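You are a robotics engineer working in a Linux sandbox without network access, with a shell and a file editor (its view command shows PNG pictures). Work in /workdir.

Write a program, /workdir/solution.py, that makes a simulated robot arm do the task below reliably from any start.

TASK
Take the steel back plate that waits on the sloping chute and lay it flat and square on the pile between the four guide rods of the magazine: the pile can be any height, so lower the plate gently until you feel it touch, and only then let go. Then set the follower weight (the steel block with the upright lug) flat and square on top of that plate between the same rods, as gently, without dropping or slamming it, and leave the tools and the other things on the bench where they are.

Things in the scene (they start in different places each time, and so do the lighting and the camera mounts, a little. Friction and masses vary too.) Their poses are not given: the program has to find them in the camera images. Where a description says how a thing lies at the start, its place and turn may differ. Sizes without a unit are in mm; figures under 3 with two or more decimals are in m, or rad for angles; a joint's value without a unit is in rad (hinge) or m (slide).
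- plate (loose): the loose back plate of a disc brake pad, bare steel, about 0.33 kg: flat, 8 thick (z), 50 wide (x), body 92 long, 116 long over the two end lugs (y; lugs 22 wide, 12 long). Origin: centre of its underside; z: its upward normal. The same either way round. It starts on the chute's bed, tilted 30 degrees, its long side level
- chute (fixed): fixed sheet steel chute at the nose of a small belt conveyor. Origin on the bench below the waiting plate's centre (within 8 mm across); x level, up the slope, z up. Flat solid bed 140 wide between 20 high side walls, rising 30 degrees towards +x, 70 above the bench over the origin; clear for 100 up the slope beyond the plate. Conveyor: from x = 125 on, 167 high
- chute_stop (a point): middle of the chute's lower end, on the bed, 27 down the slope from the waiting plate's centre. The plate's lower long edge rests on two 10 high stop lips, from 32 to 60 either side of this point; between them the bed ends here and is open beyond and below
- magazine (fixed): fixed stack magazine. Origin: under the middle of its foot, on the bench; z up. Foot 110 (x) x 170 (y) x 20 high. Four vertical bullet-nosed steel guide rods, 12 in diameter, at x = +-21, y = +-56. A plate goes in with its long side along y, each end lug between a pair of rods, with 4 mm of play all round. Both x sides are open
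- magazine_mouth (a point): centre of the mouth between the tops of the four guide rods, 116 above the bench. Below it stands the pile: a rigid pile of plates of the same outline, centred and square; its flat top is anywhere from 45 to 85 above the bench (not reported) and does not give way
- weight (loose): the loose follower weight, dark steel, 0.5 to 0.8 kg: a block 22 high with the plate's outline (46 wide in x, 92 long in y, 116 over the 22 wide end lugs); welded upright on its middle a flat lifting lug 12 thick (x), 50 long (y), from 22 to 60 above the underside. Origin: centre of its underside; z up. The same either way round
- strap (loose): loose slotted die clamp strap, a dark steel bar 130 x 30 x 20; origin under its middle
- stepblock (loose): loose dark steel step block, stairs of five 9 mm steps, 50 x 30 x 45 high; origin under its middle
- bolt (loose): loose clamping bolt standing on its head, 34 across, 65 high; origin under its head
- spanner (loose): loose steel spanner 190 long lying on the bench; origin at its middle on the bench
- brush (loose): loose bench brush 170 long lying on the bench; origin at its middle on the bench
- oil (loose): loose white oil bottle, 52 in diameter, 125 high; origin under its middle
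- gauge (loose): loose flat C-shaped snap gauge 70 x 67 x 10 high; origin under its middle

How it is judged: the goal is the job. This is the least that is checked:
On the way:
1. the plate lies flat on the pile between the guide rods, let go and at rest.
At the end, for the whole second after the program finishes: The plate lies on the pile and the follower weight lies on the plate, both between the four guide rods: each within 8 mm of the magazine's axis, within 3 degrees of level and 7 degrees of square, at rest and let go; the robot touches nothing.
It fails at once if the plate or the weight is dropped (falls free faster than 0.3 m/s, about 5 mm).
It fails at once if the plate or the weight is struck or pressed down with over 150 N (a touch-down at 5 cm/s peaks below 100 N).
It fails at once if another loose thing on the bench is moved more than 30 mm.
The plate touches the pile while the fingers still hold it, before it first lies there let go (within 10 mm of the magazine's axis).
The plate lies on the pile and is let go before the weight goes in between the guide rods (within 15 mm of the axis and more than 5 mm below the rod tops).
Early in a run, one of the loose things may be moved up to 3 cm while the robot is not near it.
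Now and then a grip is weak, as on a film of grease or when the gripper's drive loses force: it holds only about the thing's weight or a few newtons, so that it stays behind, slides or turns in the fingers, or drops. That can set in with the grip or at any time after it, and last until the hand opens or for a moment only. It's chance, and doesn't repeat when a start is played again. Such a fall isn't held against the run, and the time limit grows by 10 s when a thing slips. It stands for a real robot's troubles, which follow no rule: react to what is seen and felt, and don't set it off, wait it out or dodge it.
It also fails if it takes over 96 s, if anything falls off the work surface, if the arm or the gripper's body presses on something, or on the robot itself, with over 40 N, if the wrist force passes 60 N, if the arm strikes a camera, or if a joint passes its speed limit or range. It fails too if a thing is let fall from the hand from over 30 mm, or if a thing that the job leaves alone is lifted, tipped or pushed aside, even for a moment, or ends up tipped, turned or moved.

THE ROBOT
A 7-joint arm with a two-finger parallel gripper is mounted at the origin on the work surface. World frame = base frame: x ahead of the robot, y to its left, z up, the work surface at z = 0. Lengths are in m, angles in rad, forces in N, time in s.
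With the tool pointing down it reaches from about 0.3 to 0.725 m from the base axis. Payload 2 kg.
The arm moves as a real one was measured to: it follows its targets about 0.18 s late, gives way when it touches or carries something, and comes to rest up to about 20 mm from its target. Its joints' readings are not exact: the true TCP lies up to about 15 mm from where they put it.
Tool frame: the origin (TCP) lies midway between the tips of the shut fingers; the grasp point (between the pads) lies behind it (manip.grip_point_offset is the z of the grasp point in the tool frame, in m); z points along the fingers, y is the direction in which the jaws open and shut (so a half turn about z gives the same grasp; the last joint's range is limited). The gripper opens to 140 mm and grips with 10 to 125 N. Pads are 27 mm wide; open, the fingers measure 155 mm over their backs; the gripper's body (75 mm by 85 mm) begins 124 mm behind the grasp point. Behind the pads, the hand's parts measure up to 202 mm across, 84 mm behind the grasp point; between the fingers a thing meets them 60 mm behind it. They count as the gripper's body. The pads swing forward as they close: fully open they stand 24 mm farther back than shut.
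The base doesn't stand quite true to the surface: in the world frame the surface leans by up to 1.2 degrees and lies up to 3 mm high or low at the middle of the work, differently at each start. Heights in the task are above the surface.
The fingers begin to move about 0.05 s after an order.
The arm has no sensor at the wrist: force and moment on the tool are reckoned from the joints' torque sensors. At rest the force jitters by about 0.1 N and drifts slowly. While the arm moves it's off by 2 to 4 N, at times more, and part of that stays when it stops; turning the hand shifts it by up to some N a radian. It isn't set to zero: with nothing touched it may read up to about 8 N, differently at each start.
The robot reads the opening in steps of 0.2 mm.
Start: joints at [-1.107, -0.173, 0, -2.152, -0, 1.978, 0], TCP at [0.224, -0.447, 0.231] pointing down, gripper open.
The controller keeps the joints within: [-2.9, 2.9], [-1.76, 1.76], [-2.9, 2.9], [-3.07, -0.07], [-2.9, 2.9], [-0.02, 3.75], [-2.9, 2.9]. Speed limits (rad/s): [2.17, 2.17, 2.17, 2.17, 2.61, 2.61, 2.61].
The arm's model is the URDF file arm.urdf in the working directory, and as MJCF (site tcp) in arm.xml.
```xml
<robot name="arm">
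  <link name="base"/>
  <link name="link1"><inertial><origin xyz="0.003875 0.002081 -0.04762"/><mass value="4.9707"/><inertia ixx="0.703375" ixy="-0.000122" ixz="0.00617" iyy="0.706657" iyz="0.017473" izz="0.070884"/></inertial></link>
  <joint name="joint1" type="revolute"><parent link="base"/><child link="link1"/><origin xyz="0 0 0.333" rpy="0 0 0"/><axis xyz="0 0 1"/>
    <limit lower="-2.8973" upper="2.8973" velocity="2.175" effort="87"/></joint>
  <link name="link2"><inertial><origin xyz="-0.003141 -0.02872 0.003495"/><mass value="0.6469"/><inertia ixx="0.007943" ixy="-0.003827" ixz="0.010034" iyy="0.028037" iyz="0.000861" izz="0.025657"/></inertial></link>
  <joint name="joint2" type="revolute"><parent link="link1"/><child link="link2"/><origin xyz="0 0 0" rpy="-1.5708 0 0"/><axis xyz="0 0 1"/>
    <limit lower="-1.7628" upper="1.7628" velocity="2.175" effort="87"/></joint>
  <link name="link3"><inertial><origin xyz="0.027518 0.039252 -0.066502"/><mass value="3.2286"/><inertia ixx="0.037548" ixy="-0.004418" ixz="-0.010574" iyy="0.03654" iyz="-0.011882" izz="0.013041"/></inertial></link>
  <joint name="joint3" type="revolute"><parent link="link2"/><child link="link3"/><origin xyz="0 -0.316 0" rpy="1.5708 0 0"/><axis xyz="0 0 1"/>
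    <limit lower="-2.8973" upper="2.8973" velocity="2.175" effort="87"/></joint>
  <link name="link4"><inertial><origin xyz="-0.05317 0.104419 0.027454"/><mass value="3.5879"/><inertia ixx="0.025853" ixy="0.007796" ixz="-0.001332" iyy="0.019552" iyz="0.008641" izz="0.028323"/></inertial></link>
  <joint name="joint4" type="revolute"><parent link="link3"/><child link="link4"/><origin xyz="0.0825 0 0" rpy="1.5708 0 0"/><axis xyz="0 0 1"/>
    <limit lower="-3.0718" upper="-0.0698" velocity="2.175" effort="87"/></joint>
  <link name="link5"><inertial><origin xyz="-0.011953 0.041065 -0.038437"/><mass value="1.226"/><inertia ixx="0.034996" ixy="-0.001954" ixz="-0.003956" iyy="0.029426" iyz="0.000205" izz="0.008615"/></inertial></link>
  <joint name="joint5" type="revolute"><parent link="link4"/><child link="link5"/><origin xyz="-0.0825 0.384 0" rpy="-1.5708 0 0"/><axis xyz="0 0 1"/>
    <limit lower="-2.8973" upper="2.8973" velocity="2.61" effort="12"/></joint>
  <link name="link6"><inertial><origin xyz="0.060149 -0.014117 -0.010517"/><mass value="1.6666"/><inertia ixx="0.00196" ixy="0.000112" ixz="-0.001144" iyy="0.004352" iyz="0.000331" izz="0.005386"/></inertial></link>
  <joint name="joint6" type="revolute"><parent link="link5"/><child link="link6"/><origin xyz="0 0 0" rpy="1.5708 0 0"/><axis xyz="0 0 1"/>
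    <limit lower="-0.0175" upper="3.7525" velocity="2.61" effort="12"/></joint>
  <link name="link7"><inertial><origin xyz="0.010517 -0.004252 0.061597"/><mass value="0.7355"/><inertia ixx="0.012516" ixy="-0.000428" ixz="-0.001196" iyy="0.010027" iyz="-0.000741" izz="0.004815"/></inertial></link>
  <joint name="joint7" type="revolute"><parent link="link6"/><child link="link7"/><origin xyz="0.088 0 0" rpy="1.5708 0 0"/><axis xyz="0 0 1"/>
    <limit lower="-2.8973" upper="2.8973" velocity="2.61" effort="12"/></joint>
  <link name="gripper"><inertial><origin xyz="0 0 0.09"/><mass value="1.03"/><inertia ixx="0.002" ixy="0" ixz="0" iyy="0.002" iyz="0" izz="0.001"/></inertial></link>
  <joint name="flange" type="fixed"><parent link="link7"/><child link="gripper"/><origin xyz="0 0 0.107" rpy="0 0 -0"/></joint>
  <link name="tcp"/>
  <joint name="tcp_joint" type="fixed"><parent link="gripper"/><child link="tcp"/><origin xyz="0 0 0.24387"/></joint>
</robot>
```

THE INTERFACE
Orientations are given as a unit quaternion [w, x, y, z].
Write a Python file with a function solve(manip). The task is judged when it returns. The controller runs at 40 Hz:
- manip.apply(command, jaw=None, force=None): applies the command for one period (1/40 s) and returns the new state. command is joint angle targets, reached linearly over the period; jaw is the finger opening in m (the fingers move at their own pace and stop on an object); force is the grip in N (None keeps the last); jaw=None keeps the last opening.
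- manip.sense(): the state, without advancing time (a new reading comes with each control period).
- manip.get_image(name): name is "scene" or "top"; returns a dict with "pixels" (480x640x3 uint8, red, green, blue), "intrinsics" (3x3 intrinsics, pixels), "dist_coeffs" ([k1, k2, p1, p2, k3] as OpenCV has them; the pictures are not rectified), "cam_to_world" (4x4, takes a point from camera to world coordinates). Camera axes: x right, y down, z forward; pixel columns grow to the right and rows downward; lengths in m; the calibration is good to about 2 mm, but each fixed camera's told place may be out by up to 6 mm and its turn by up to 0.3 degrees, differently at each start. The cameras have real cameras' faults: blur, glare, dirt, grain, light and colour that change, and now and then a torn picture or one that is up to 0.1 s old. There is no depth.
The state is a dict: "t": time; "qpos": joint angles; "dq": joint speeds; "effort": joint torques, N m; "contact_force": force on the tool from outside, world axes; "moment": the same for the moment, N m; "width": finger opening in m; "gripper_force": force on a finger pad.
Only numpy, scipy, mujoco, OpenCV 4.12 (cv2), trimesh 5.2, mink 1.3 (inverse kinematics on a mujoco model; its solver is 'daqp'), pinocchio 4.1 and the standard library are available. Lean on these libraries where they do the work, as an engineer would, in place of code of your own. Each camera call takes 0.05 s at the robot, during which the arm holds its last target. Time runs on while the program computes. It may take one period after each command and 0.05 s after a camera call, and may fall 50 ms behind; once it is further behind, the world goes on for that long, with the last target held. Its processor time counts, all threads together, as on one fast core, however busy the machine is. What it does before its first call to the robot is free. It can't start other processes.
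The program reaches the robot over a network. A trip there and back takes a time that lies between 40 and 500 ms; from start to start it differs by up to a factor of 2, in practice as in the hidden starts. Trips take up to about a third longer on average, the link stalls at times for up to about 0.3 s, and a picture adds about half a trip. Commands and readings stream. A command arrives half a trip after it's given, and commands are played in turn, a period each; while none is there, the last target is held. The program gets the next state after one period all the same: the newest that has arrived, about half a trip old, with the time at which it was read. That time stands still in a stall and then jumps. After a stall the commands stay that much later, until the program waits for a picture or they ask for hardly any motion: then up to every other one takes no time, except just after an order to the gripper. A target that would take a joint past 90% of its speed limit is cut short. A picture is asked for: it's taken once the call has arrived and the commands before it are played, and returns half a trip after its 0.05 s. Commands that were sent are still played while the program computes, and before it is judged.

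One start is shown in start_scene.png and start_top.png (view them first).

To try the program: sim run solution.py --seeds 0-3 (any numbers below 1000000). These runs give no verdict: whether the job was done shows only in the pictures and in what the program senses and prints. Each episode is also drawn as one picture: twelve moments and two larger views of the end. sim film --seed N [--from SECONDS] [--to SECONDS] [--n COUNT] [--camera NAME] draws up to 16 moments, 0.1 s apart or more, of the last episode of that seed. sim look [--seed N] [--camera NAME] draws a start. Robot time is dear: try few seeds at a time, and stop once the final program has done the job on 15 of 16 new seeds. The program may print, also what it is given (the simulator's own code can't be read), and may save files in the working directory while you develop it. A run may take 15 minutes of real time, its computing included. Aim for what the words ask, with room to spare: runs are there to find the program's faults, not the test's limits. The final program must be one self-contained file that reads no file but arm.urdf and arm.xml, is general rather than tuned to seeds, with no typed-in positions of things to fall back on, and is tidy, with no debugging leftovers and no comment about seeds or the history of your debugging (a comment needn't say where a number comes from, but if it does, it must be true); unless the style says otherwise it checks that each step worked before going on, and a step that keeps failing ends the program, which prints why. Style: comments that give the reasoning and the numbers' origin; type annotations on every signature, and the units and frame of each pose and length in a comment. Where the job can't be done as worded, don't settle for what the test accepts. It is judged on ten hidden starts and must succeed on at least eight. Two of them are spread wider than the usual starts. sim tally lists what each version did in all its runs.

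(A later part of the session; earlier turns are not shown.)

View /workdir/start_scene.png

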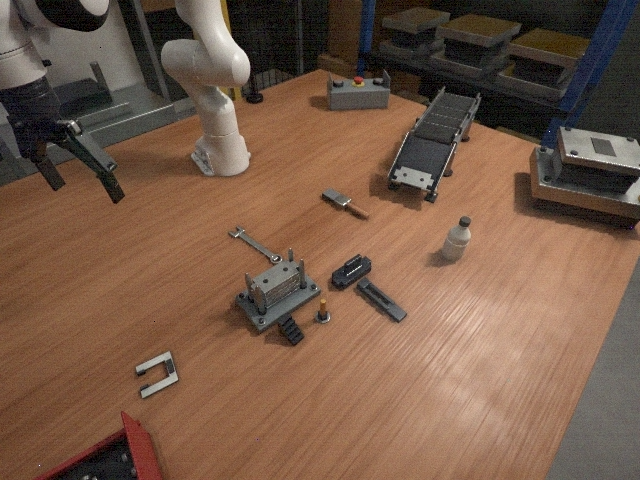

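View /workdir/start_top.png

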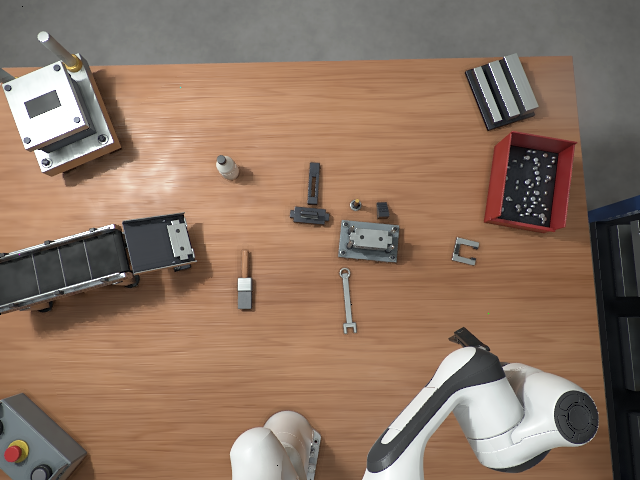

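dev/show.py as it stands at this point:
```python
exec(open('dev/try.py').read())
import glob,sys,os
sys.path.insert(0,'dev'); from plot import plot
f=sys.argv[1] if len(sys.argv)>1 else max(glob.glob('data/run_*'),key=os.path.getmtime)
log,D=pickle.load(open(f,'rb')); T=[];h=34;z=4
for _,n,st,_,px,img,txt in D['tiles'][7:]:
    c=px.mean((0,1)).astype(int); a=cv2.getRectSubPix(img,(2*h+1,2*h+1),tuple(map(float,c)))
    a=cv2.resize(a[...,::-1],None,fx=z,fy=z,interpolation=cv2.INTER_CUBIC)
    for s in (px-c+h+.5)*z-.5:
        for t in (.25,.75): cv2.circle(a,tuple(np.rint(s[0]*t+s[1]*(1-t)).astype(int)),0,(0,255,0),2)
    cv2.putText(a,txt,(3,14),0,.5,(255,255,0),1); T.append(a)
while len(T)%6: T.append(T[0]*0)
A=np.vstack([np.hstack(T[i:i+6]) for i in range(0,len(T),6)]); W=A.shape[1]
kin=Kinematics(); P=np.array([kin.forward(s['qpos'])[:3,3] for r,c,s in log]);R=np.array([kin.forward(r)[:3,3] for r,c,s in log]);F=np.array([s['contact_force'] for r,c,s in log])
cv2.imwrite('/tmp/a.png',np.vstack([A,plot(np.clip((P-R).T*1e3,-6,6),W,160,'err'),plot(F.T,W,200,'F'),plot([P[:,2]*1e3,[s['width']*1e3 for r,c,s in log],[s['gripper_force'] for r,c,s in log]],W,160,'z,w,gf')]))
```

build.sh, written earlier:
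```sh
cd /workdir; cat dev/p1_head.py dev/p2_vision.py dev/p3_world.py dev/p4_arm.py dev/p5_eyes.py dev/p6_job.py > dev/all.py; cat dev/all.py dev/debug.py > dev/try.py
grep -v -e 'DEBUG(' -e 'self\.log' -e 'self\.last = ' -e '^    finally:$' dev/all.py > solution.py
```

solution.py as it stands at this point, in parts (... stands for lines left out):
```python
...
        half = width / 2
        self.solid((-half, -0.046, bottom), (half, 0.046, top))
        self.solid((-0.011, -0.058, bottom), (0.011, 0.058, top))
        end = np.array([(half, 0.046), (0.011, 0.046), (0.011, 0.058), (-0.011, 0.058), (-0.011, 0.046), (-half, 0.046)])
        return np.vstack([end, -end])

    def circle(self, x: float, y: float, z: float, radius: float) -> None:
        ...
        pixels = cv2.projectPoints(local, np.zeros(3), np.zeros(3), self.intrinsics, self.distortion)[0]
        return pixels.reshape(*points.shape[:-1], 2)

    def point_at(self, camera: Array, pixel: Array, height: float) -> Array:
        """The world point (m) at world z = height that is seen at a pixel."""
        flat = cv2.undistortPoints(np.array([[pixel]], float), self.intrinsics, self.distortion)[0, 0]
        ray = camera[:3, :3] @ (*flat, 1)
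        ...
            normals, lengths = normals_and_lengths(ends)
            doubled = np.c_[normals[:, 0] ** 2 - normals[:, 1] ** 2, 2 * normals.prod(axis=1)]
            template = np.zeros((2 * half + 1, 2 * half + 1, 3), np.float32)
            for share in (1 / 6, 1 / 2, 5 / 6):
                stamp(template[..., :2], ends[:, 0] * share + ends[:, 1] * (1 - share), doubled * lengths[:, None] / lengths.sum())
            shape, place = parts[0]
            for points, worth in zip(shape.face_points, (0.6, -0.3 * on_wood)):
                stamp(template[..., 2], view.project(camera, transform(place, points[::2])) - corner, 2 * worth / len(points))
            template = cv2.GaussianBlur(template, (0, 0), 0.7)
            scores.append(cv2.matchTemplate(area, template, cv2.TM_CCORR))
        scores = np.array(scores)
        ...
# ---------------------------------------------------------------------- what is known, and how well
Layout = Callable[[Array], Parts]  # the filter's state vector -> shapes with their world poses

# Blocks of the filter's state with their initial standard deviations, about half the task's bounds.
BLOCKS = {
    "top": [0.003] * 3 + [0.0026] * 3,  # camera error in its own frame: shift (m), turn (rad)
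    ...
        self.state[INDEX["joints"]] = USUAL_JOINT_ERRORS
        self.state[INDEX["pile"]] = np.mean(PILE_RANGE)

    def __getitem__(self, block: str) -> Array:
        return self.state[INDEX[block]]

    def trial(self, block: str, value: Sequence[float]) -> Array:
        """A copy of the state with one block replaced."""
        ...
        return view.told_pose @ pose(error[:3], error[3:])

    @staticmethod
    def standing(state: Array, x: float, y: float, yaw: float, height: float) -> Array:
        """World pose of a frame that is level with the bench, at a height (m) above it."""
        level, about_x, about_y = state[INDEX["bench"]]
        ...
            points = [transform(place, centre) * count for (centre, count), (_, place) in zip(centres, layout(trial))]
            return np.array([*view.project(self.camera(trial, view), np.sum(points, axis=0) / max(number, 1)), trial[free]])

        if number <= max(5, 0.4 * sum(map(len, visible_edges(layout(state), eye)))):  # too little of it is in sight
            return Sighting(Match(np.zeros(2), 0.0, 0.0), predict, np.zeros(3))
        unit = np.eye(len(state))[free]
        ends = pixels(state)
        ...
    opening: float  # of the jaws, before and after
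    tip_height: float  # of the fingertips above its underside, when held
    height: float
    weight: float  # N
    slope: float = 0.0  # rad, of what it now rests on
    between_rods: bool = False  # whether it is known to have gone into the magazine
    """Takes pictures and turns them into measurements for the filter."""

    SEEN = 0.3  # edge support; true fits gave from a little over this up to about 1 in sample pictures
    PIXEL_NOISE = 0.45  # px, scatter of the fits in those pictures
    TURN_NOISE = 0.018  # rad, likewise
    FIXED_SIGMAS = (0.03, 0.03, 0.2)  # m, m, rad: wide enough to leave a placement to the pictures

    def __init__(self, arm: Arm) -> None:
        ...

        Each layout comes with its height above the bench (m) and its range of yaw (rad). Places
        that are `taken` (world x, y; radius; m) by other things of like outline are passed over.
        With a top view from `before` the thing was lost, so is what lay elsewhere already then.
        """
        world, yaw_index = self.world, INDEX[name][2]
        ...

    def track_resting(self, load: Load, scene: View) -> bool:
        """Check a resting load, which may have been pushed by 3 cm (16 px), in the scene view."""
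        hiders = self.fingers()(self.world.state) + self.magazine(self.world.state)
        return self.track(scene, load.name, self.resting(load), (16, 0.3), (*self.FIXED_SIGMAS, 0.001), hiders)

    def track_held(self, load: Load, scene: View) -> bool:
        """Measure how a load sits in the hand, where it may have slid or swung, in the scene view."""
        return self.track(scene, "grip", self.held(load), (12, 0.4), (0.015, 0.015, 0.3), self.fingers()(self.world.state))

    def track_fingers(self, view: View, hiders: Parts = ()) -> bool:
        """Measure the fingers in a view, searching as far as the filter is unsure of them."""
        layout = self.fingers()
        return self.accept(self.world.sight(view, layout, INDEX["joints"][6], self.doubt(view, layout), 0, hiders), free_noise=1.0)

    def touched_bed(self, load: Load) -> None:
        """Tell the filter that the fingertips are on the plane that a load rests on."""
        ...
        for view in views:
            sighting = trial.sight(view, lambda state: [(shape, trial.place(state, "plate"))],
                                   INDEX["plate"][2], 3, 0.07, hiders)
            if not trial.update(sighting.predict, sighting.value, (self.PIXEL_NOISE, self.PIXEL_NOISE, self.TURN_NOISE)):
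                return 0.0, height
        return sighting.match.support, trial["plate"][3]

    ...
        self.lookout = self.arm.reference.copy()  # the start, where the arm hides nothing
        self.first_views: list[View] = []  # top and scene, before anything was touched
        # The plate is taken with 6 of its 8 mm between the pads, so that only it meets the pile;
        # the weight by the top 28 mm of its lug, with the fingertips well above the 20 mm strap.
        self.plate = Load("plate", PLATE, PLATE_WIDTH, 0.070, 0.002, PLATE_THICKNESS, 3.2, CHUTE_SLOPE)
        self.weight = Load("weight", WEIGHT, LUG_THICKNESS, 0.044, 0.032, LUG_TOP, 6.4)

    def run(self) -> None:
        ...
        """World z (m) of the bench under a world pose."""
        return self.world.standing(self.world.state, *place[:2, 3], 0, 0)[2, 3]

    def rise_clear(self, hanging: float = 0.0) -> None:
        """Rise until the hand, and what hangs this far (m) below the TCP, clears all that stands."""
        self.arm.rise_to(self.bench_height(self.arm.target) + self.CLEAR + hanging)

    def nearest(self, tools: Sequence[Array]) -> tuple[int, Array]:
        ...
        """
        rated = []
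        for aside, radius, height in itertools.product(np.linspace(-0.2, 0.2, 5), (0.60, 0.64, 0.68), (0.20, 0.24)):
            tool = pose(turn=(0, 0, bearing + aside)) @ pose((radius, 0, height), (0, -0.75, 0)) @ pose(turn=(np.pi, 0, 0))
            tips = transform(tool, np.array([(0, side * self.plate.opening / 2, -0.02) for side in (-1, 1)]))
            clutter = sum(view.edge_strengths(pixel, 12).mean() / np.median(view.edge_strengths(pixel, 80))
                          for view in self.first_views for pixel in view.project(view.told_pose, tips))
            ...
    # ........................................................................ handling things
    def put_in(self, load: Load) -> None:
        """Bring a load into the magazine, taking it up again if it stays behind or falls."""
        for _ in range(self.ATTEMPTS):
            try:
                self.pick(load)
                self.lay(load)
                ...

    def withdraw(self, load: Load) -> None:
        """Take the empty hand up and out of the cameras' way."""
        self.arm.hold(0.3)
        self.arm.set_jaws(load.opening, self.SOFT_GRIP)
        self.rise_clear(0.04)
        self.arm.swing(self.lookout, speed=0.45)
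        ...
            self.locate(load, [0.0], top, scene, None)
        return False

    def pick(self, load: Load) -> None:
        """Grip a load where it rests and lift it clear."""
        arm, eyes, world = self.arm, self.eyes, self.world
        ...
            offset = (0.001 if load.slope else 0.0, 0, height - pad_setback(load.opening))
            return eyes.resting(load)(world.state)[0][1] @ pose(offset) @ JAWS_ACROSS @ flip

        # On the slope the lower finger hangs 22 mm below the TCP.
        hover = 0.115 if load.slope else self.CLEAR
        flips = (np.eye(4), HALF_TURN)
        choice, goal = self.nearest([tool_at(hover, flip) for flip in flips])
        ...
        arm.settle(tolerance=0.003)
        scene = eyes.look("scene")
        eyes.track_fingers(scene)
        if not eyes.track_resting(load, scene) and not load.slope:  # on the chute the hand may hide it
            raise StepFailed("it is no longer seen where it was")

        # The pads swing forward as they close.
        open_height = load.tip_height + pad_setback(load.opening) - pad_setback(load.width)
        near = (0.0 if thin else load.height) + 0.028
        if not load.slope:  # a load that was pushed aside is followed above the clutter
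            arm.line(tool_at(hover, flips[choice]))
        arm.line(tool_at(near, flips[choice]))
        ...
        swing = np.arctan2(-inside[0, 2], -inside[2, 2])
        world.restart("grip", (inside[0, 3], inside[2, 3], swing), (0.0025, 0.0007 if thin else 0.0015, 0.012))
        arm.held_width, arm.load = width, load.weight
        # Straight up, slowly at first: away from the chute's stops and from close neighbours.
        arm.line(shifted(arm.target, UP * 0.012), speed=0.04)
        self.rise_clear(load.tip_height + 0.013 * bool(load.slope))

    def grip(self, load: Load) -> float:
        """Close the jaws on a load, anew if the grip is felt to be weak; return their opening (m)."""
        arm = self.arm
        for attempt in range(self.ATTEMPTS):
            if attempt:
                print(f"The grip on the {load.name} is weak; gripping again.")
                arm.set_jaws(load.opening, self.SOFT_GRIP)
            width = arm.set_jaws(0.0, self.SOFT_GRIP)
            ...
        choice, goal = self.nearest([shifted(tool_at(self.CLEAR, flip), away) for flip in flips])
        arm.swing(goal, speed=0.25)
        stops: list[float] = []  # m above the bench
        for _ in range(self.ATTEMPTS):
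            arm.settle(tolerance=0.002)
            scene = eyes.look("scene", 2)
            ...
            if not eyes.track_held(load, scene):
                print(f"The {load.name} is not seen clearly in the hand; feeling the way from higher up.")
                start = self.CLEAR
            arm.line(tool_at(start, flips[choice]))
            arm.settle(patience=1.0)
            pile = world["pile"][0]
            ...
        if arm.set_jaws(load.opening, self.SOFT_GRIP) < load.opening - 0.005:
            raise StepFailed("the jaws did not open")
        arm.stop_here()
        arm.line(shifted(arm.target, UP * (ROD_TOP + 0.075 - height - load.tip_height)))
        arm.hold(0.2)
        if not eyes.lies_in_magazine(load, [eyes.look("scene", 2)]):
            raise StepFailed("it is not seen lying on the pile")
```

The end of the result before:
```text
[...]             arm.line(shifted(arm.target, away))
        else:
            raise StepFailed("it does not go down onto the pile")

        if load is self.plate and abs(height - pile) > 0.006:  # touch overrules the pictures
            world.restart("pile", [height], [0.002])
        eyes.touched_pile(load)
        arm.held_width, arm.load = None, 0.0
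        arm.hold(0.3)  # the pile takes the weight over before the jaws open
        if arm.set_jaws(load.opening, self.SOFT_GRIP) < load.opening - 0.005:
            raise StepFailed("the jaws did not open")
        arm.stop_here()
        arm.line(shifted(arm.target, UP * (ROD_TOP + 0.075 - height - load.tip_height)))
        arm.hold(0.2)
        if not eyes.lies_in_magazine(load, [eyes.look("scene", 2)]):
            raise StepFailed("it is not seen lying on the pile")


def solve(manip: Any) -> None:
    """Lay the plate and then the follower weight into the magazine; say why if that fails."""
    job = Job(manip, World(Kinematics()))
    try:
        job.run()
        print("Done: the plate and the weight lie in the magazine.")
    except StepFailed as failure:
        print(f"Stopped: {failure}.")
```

```bash
cd /workdir; python - <<'E'
def sub(s,a,b):
    assert a in s,a
    return s.replace(a,b)
s=open('dev/p6_job.py').read()
s=sub(s,'''        for _ in range(self.ATTEMPTS):
            try:
                self.pick(load)''','''        for attempt in range(self.ATTEMPTS):
            try:
                self.pick(load, just_located=attempt > 0)''')
s=sub(s,"def pick(self, load: Load) -> None:","def pick(self, load: Load, just_located: bool) -> None:")
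s=sub(s,'''        if not eyes.track_resting(load, scene) and not load.slope:  # on the chute the hand may hide it
''','''        # Not seeing it is no alarm on the chute, where the hand may hide it, or right after a search.
        if not (eyes.track_resting(load, scene) or load.slope or just_located):
''')
s=sub(s,"        # On the slope the lower finger hangs 22 mm below the TCP.\n","        # Over the chute, 115 mm along the bed's normal put the lower fingertip at about the clear height.\n")
s=sub(s,'''        near = (0.0 if thin else load.height) + 0.028
''','''        near = (0.0 if thin else load.height) + 0.028  # from here on, by feel
''')
s=sub(s,'''        # Straight up, slowly at first: away from the chute's stops and from close neighbours.
        arm.line(shifted(arm.target, UP * 0.012), speed=0.04)
        self.rise_clear(load.tip_height + 0.013 * bool(load.slope))
''','''        # Straight up, slowly until it is past the chute's 10 mm stops or the 20 mm strap.
        arm.line(shifted(arm.target, UP * (0.012 if thin else 0.025)), speed=0.04)
        self.rise_clear(load.tip_height + PLATE_WIDTH / 2 * np.sin(load.slope))
''')
s=sub(s,"with the fingertips well above the 20 mm strap.\n","with the fingertips well above the 20 mm strap.\n        # The loads are those of 0.33 kg and of 0.65 kg, the middle of the weight's range.\n")
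s=sub(s,'''        for _ in range(self.ATTEMPTS):
            arm.settle(tolerance=0.002)''','''        # One camera judges depth worst, so after a jam the aim moves 5 mm to and fro along its line of sight.
        for aim in (0 * away, 0.1 * away, -0.1 * away, 0 * away):
            arm.settle(tolerance=0.002)''')
s=sub(s,"arm.line(tool_at(start, flips[choice]))","arm.line(shifted(tool_at(start, flips[choice]), aim))")
s=sub(s,'''        arm.line(shifted(arm.target, UP * (ROD_TOP + 0.075 - height - load.tip_height)))
''','''        self.rise_clear(0.04)  # also well over the lug, whose top may now be 153 mm above the bench
''')
s=sub(s,'''            tool = pose(turn=(0, 0, bearing + aside)) @ pose((radius, 0, height), (0, -0.75, 0)) @ pose(turn=(np.pi, 0, 0))
''','''            leaning = pose((radius, 0, height), (0, -0.75, 0)) @ pose(turn=(np.pi, 0, 0))
            tool = pose(turn=(0, 0, bearing + aside)) @ leaning
''')
s=sub(s,'''        self.arm.hold(0.3)
        self.arm.set_jaws''','''        self.arm.hold(0.3)  # the loss may have cut a move short
        self.arm.set_jaws''')
s=sub(s,'''    def rise_clear(self, hanging: float = 0.0) -> None:
        """Rise until the hand, and what hangs this far (m) below the TCP, clears all that stands."""
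        self.arm.rise_to(self.bench_height(self.arm.target) + self.CLEAR + hanging)''','''    def rise_clear(self, extra: float) -> None:
        """Rise until the TCP is over the clear height by `extra` (m), as for what hangs below it."""
        self.arm.rise_to(self.bench_height(self.arm.target) + self.CLEAR + extra)''')
open('dev/p6_job.py','w').write(s)
s=open('dev/p5_eyes.py').read()
s=sub(s,'''    PIXEL_NOISE = 0.45  # px, scatter of the fits in those pictures
    TURN_NOISE = 0.018  # rad, likewise
''','''    PIXEL_NOISE, TURN_NOISE = 0.45, 0.018  # px, rad: about how far fits to one thing disagree
''')
s=sub(s,'''        return self.track(scene, "grip", self.held(load), (12, 0.4), (0.015, 0.015, 0.3), self.fingers()(self.world.state))
''','''        hiders = self.fingers()(self.world.state)
        return self.track(scene, "grip", self.held(load), (12, 0.4), (0.015, 0.015, 0.3), hiders)
''')
s=sub(s,'''        return self.accept(self.world.sight(view, layout, INDEX["joints"][6], self.doubt(view, layout), 0, hiders), free_noise=1.0)
''','''        sighting = self.world.sight(view, layout, INDEX["joints"][6], self.doubt(view, layout), 0, hiders)
        return self.accept(sighting, free_noise=1.0)  # only their place is measured, not their turn
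''')
s=sub(s,'''            if not trial.update(sighting.predict, sighting.value, (self.PIXEL_NOISE, self.PIXEL_NOISE, self.TURN_NOISE)):
''','''            if not trial.update(sighting.predict, sighting.value, [self.PIXEL_NOISE] * 2 + [self.TURN_NOISE]):
''')
s=sub(s,"With a top view from `before` the thing was lost, so is what lay elsewhere already then.","Given a top view from `before` the thing was lost, lookalikes that lay there already are too.")
s=sub(s,"weight: float  # N","weight: float  # N, fed forward while it is carried")
s=sub(s,"    height: float\n    weight","    height: float  # overall\n    weight")
open('dev/p5_eyes.py','w').write(s)
s=open('dev/p2_vision.py').read()
s=sub(s,'''        end = np.array([(half, 0.046), (0.011, 0.046), (0.011, 0.058), (-0.011, 0.058), (-0.011, 0.046), (-half, 0.046)])
''','''        corner = np.array([(half, 0.046), (0.011, 0.046), (0.011, 0.058)])
        end = np.vstack([corner, corner[::-1] * (-1, 1)])
''')
s=sub(s,'''            for share in (1 / 6, 1 / 2, 5 / 6):
                stamp(template[..., :2], ends[:, 0] * share + ends[:, 1] * (1 - share), doubled * lengths[:, None] / lengths.sum())
''','''            doubled *= lengths[:, None] / lengths.sum()
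            for share in (1 / 6, 1 / 2, 5 / 6):
                stamp(template[..., :2], ends[:, 0] * share + ends[:, 1] * (1 - share), doubled)
''')
s=sub(s,'''                stamp(template[..., 2], view.project(camera, transform(place, points[::2])) - corner, 2 * worth / len(points))
''','''                pixels = view.project(camera, transform(place, points[::2])) - corner
                stamp(template[..., 2], pixels, worth / len(pixels))
''')
open('dev/p2_vision.py','w').write(s)
s=open('dev/p3_world.py').read()
s=sub(s,'''        if number <= max(5, 0.4 * sum(map(len, visible_edges(layout(state), eye)))):  # too little of it is in sight
''','''        if number <= max(5, 0.4 * sum(map(len, visible_edges(layout(state), eye)))):  # mostly hidden
''')
s=sub(s,'''    def __getitem__(self, block: str) -> Array:
''','''    def __getitem__(self, block: str) -> Array:
        """The present estimate of a block."""
''')
s=sub(s,"with their initial standard deviations, about half the task's bounds.","with their initial standard deviations; those of the errors are\n# about half the task's bounds, and the things' poses are set when they are found.")
open('dev/p3_world.py','w').write(s)
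import pickle,glob,numpy as np
exec(open('dev/p1_head.py').read()+open('dev/p2_vision.py').read()+open('dev/p3_world.py').read())
kin=Kinematics()
for f in sorted(glob.glob('data/run_2212*')):
    log,D=pickle.load(open(f,'rb')); I=[n for n,e in D['ev'] if e=='width']; i=I[-1]
    P=np.array([kin.forward(s['qpos'])[:3,3] for r,c,s in log[i-20:i+120]]); d=(P-P[0])*1e3; k=d[:,2]<22
    print('%.1f'%np.linalg.norm(d[k,:2],axis=1).max(),end=' ')
E
sh dev/build.sh; awk 'length>120{print FNR": "$0}' solution.py; cat > dev/inject2.py <<'E'

# fault injection: wrong belief about the magazine's place while laying
_lay=Job.lay
def _l(s,l):
    a=(s.world['magazine'][:2]-s.first_views[1].told_pose[:2,3]); a/=np.linalg.norm(a)
    d=a*(.0075 if l.name=='plate' else -.012)
    s.world.state[INDEX['magazine'][:2]]+=d; ck=s.eyes.lies_in_magazine
    def check(*x): s.world.state[INDEX['magazine'][:2]]-=d; s.eyes.lies_in_magazine=ck; return ck(*x)
    s.eyes.lies_in_magazine=check; _lay(s,l)
Job.lay=_l
E
cat dev/try.py dev/inject2.py > dev/try_inject.py; sim run dev/try_inject.py --seeds 25 | grep -v fingers; python dev/show.py
```

View /tmp/a.png

```text
3.1 2.2 3.3 3.0 1.7 2.5 1.3 1.9 624:             return np.array([*view.project(self.camera(trial, view), np.sum(points, axis=0) / max(number, 1)), trial[free]])
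seed 25: ran (52.56 s, 4.48 s of it while the program computed)
  peaks (forces smoothed over 0.04 s; joint_speed as a share of its limit): {'wrist_N': 7.74, 'joint_speed': 0.41}
  printed:
    13.0 hidden
    13.0 scene plate 0.79 [0.35 0.12] -0.009 
    16.4 gap mm [-0.96]
    16.4 bed depth mm 0.07412526907280134 [ 0.47 -0.2   0.07]
    18.2 width 0.048861 [ 2.06 -0.24 -4.64]
    18.7 grip [0.69 0.61 2.43] 3.5566434379623173
    23.6 scene plate 0.61 [0.88 0.65] -0.012 
    23.6 grip [ 0.43  0.96 -2.99]
    28.3 touch True rel [ 2.14 -1.18 70.32] pile 68.75072412619583
    28.3 gap mm [1.57]
    31.0 scene pile 0.67 [-0.12 -2.  ] 0.000 inmag
    31.0 inmag mm [-0.96  1.07 -0.02 12.8 ]
    33.5 scene weight 0.62 [-0.35  0.12] 0.011 
    39.4 width 0.011346 [ 0.33 -3.55 -1.44]
    39.8 grip [-0.43 32.35 -1.08] 0.3783238778179987
    44.4 scene weight 0.54 [ 0.23 -0.47] -0.020 
    44.4 grip [-0.89 32.15 -7.01]
    48.7 touch True rel [-4.77  2.01 77.  ] pile 77.45365435691714
    48.7 gap mm [-0.45]
    51.1 scene weight 0.39 [0.35 2.24] 0.020 inmag
    51.1 inmag mm [ 1.23 -0.81 16.9  -5.24]
    51.1 scene pile 0.29 [-0.42  1.77] -0.010 inmag
    51.1 inmag mm [ 0.35 -1.78 -8.58 -3.94]
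    Done: the plate and the weight lie in the magazine.
    saved data/run_221854079.pkl joints [ -1.01   3.88   0.63 -10.75  20.11  -1.57  -4.98] tool [ 0.15 -0.08 -0.21] bench [-0.81 -7.35  1.74]
seed 25 drawn, picture: /workdir/pics/film_75_25.png
1 run
```

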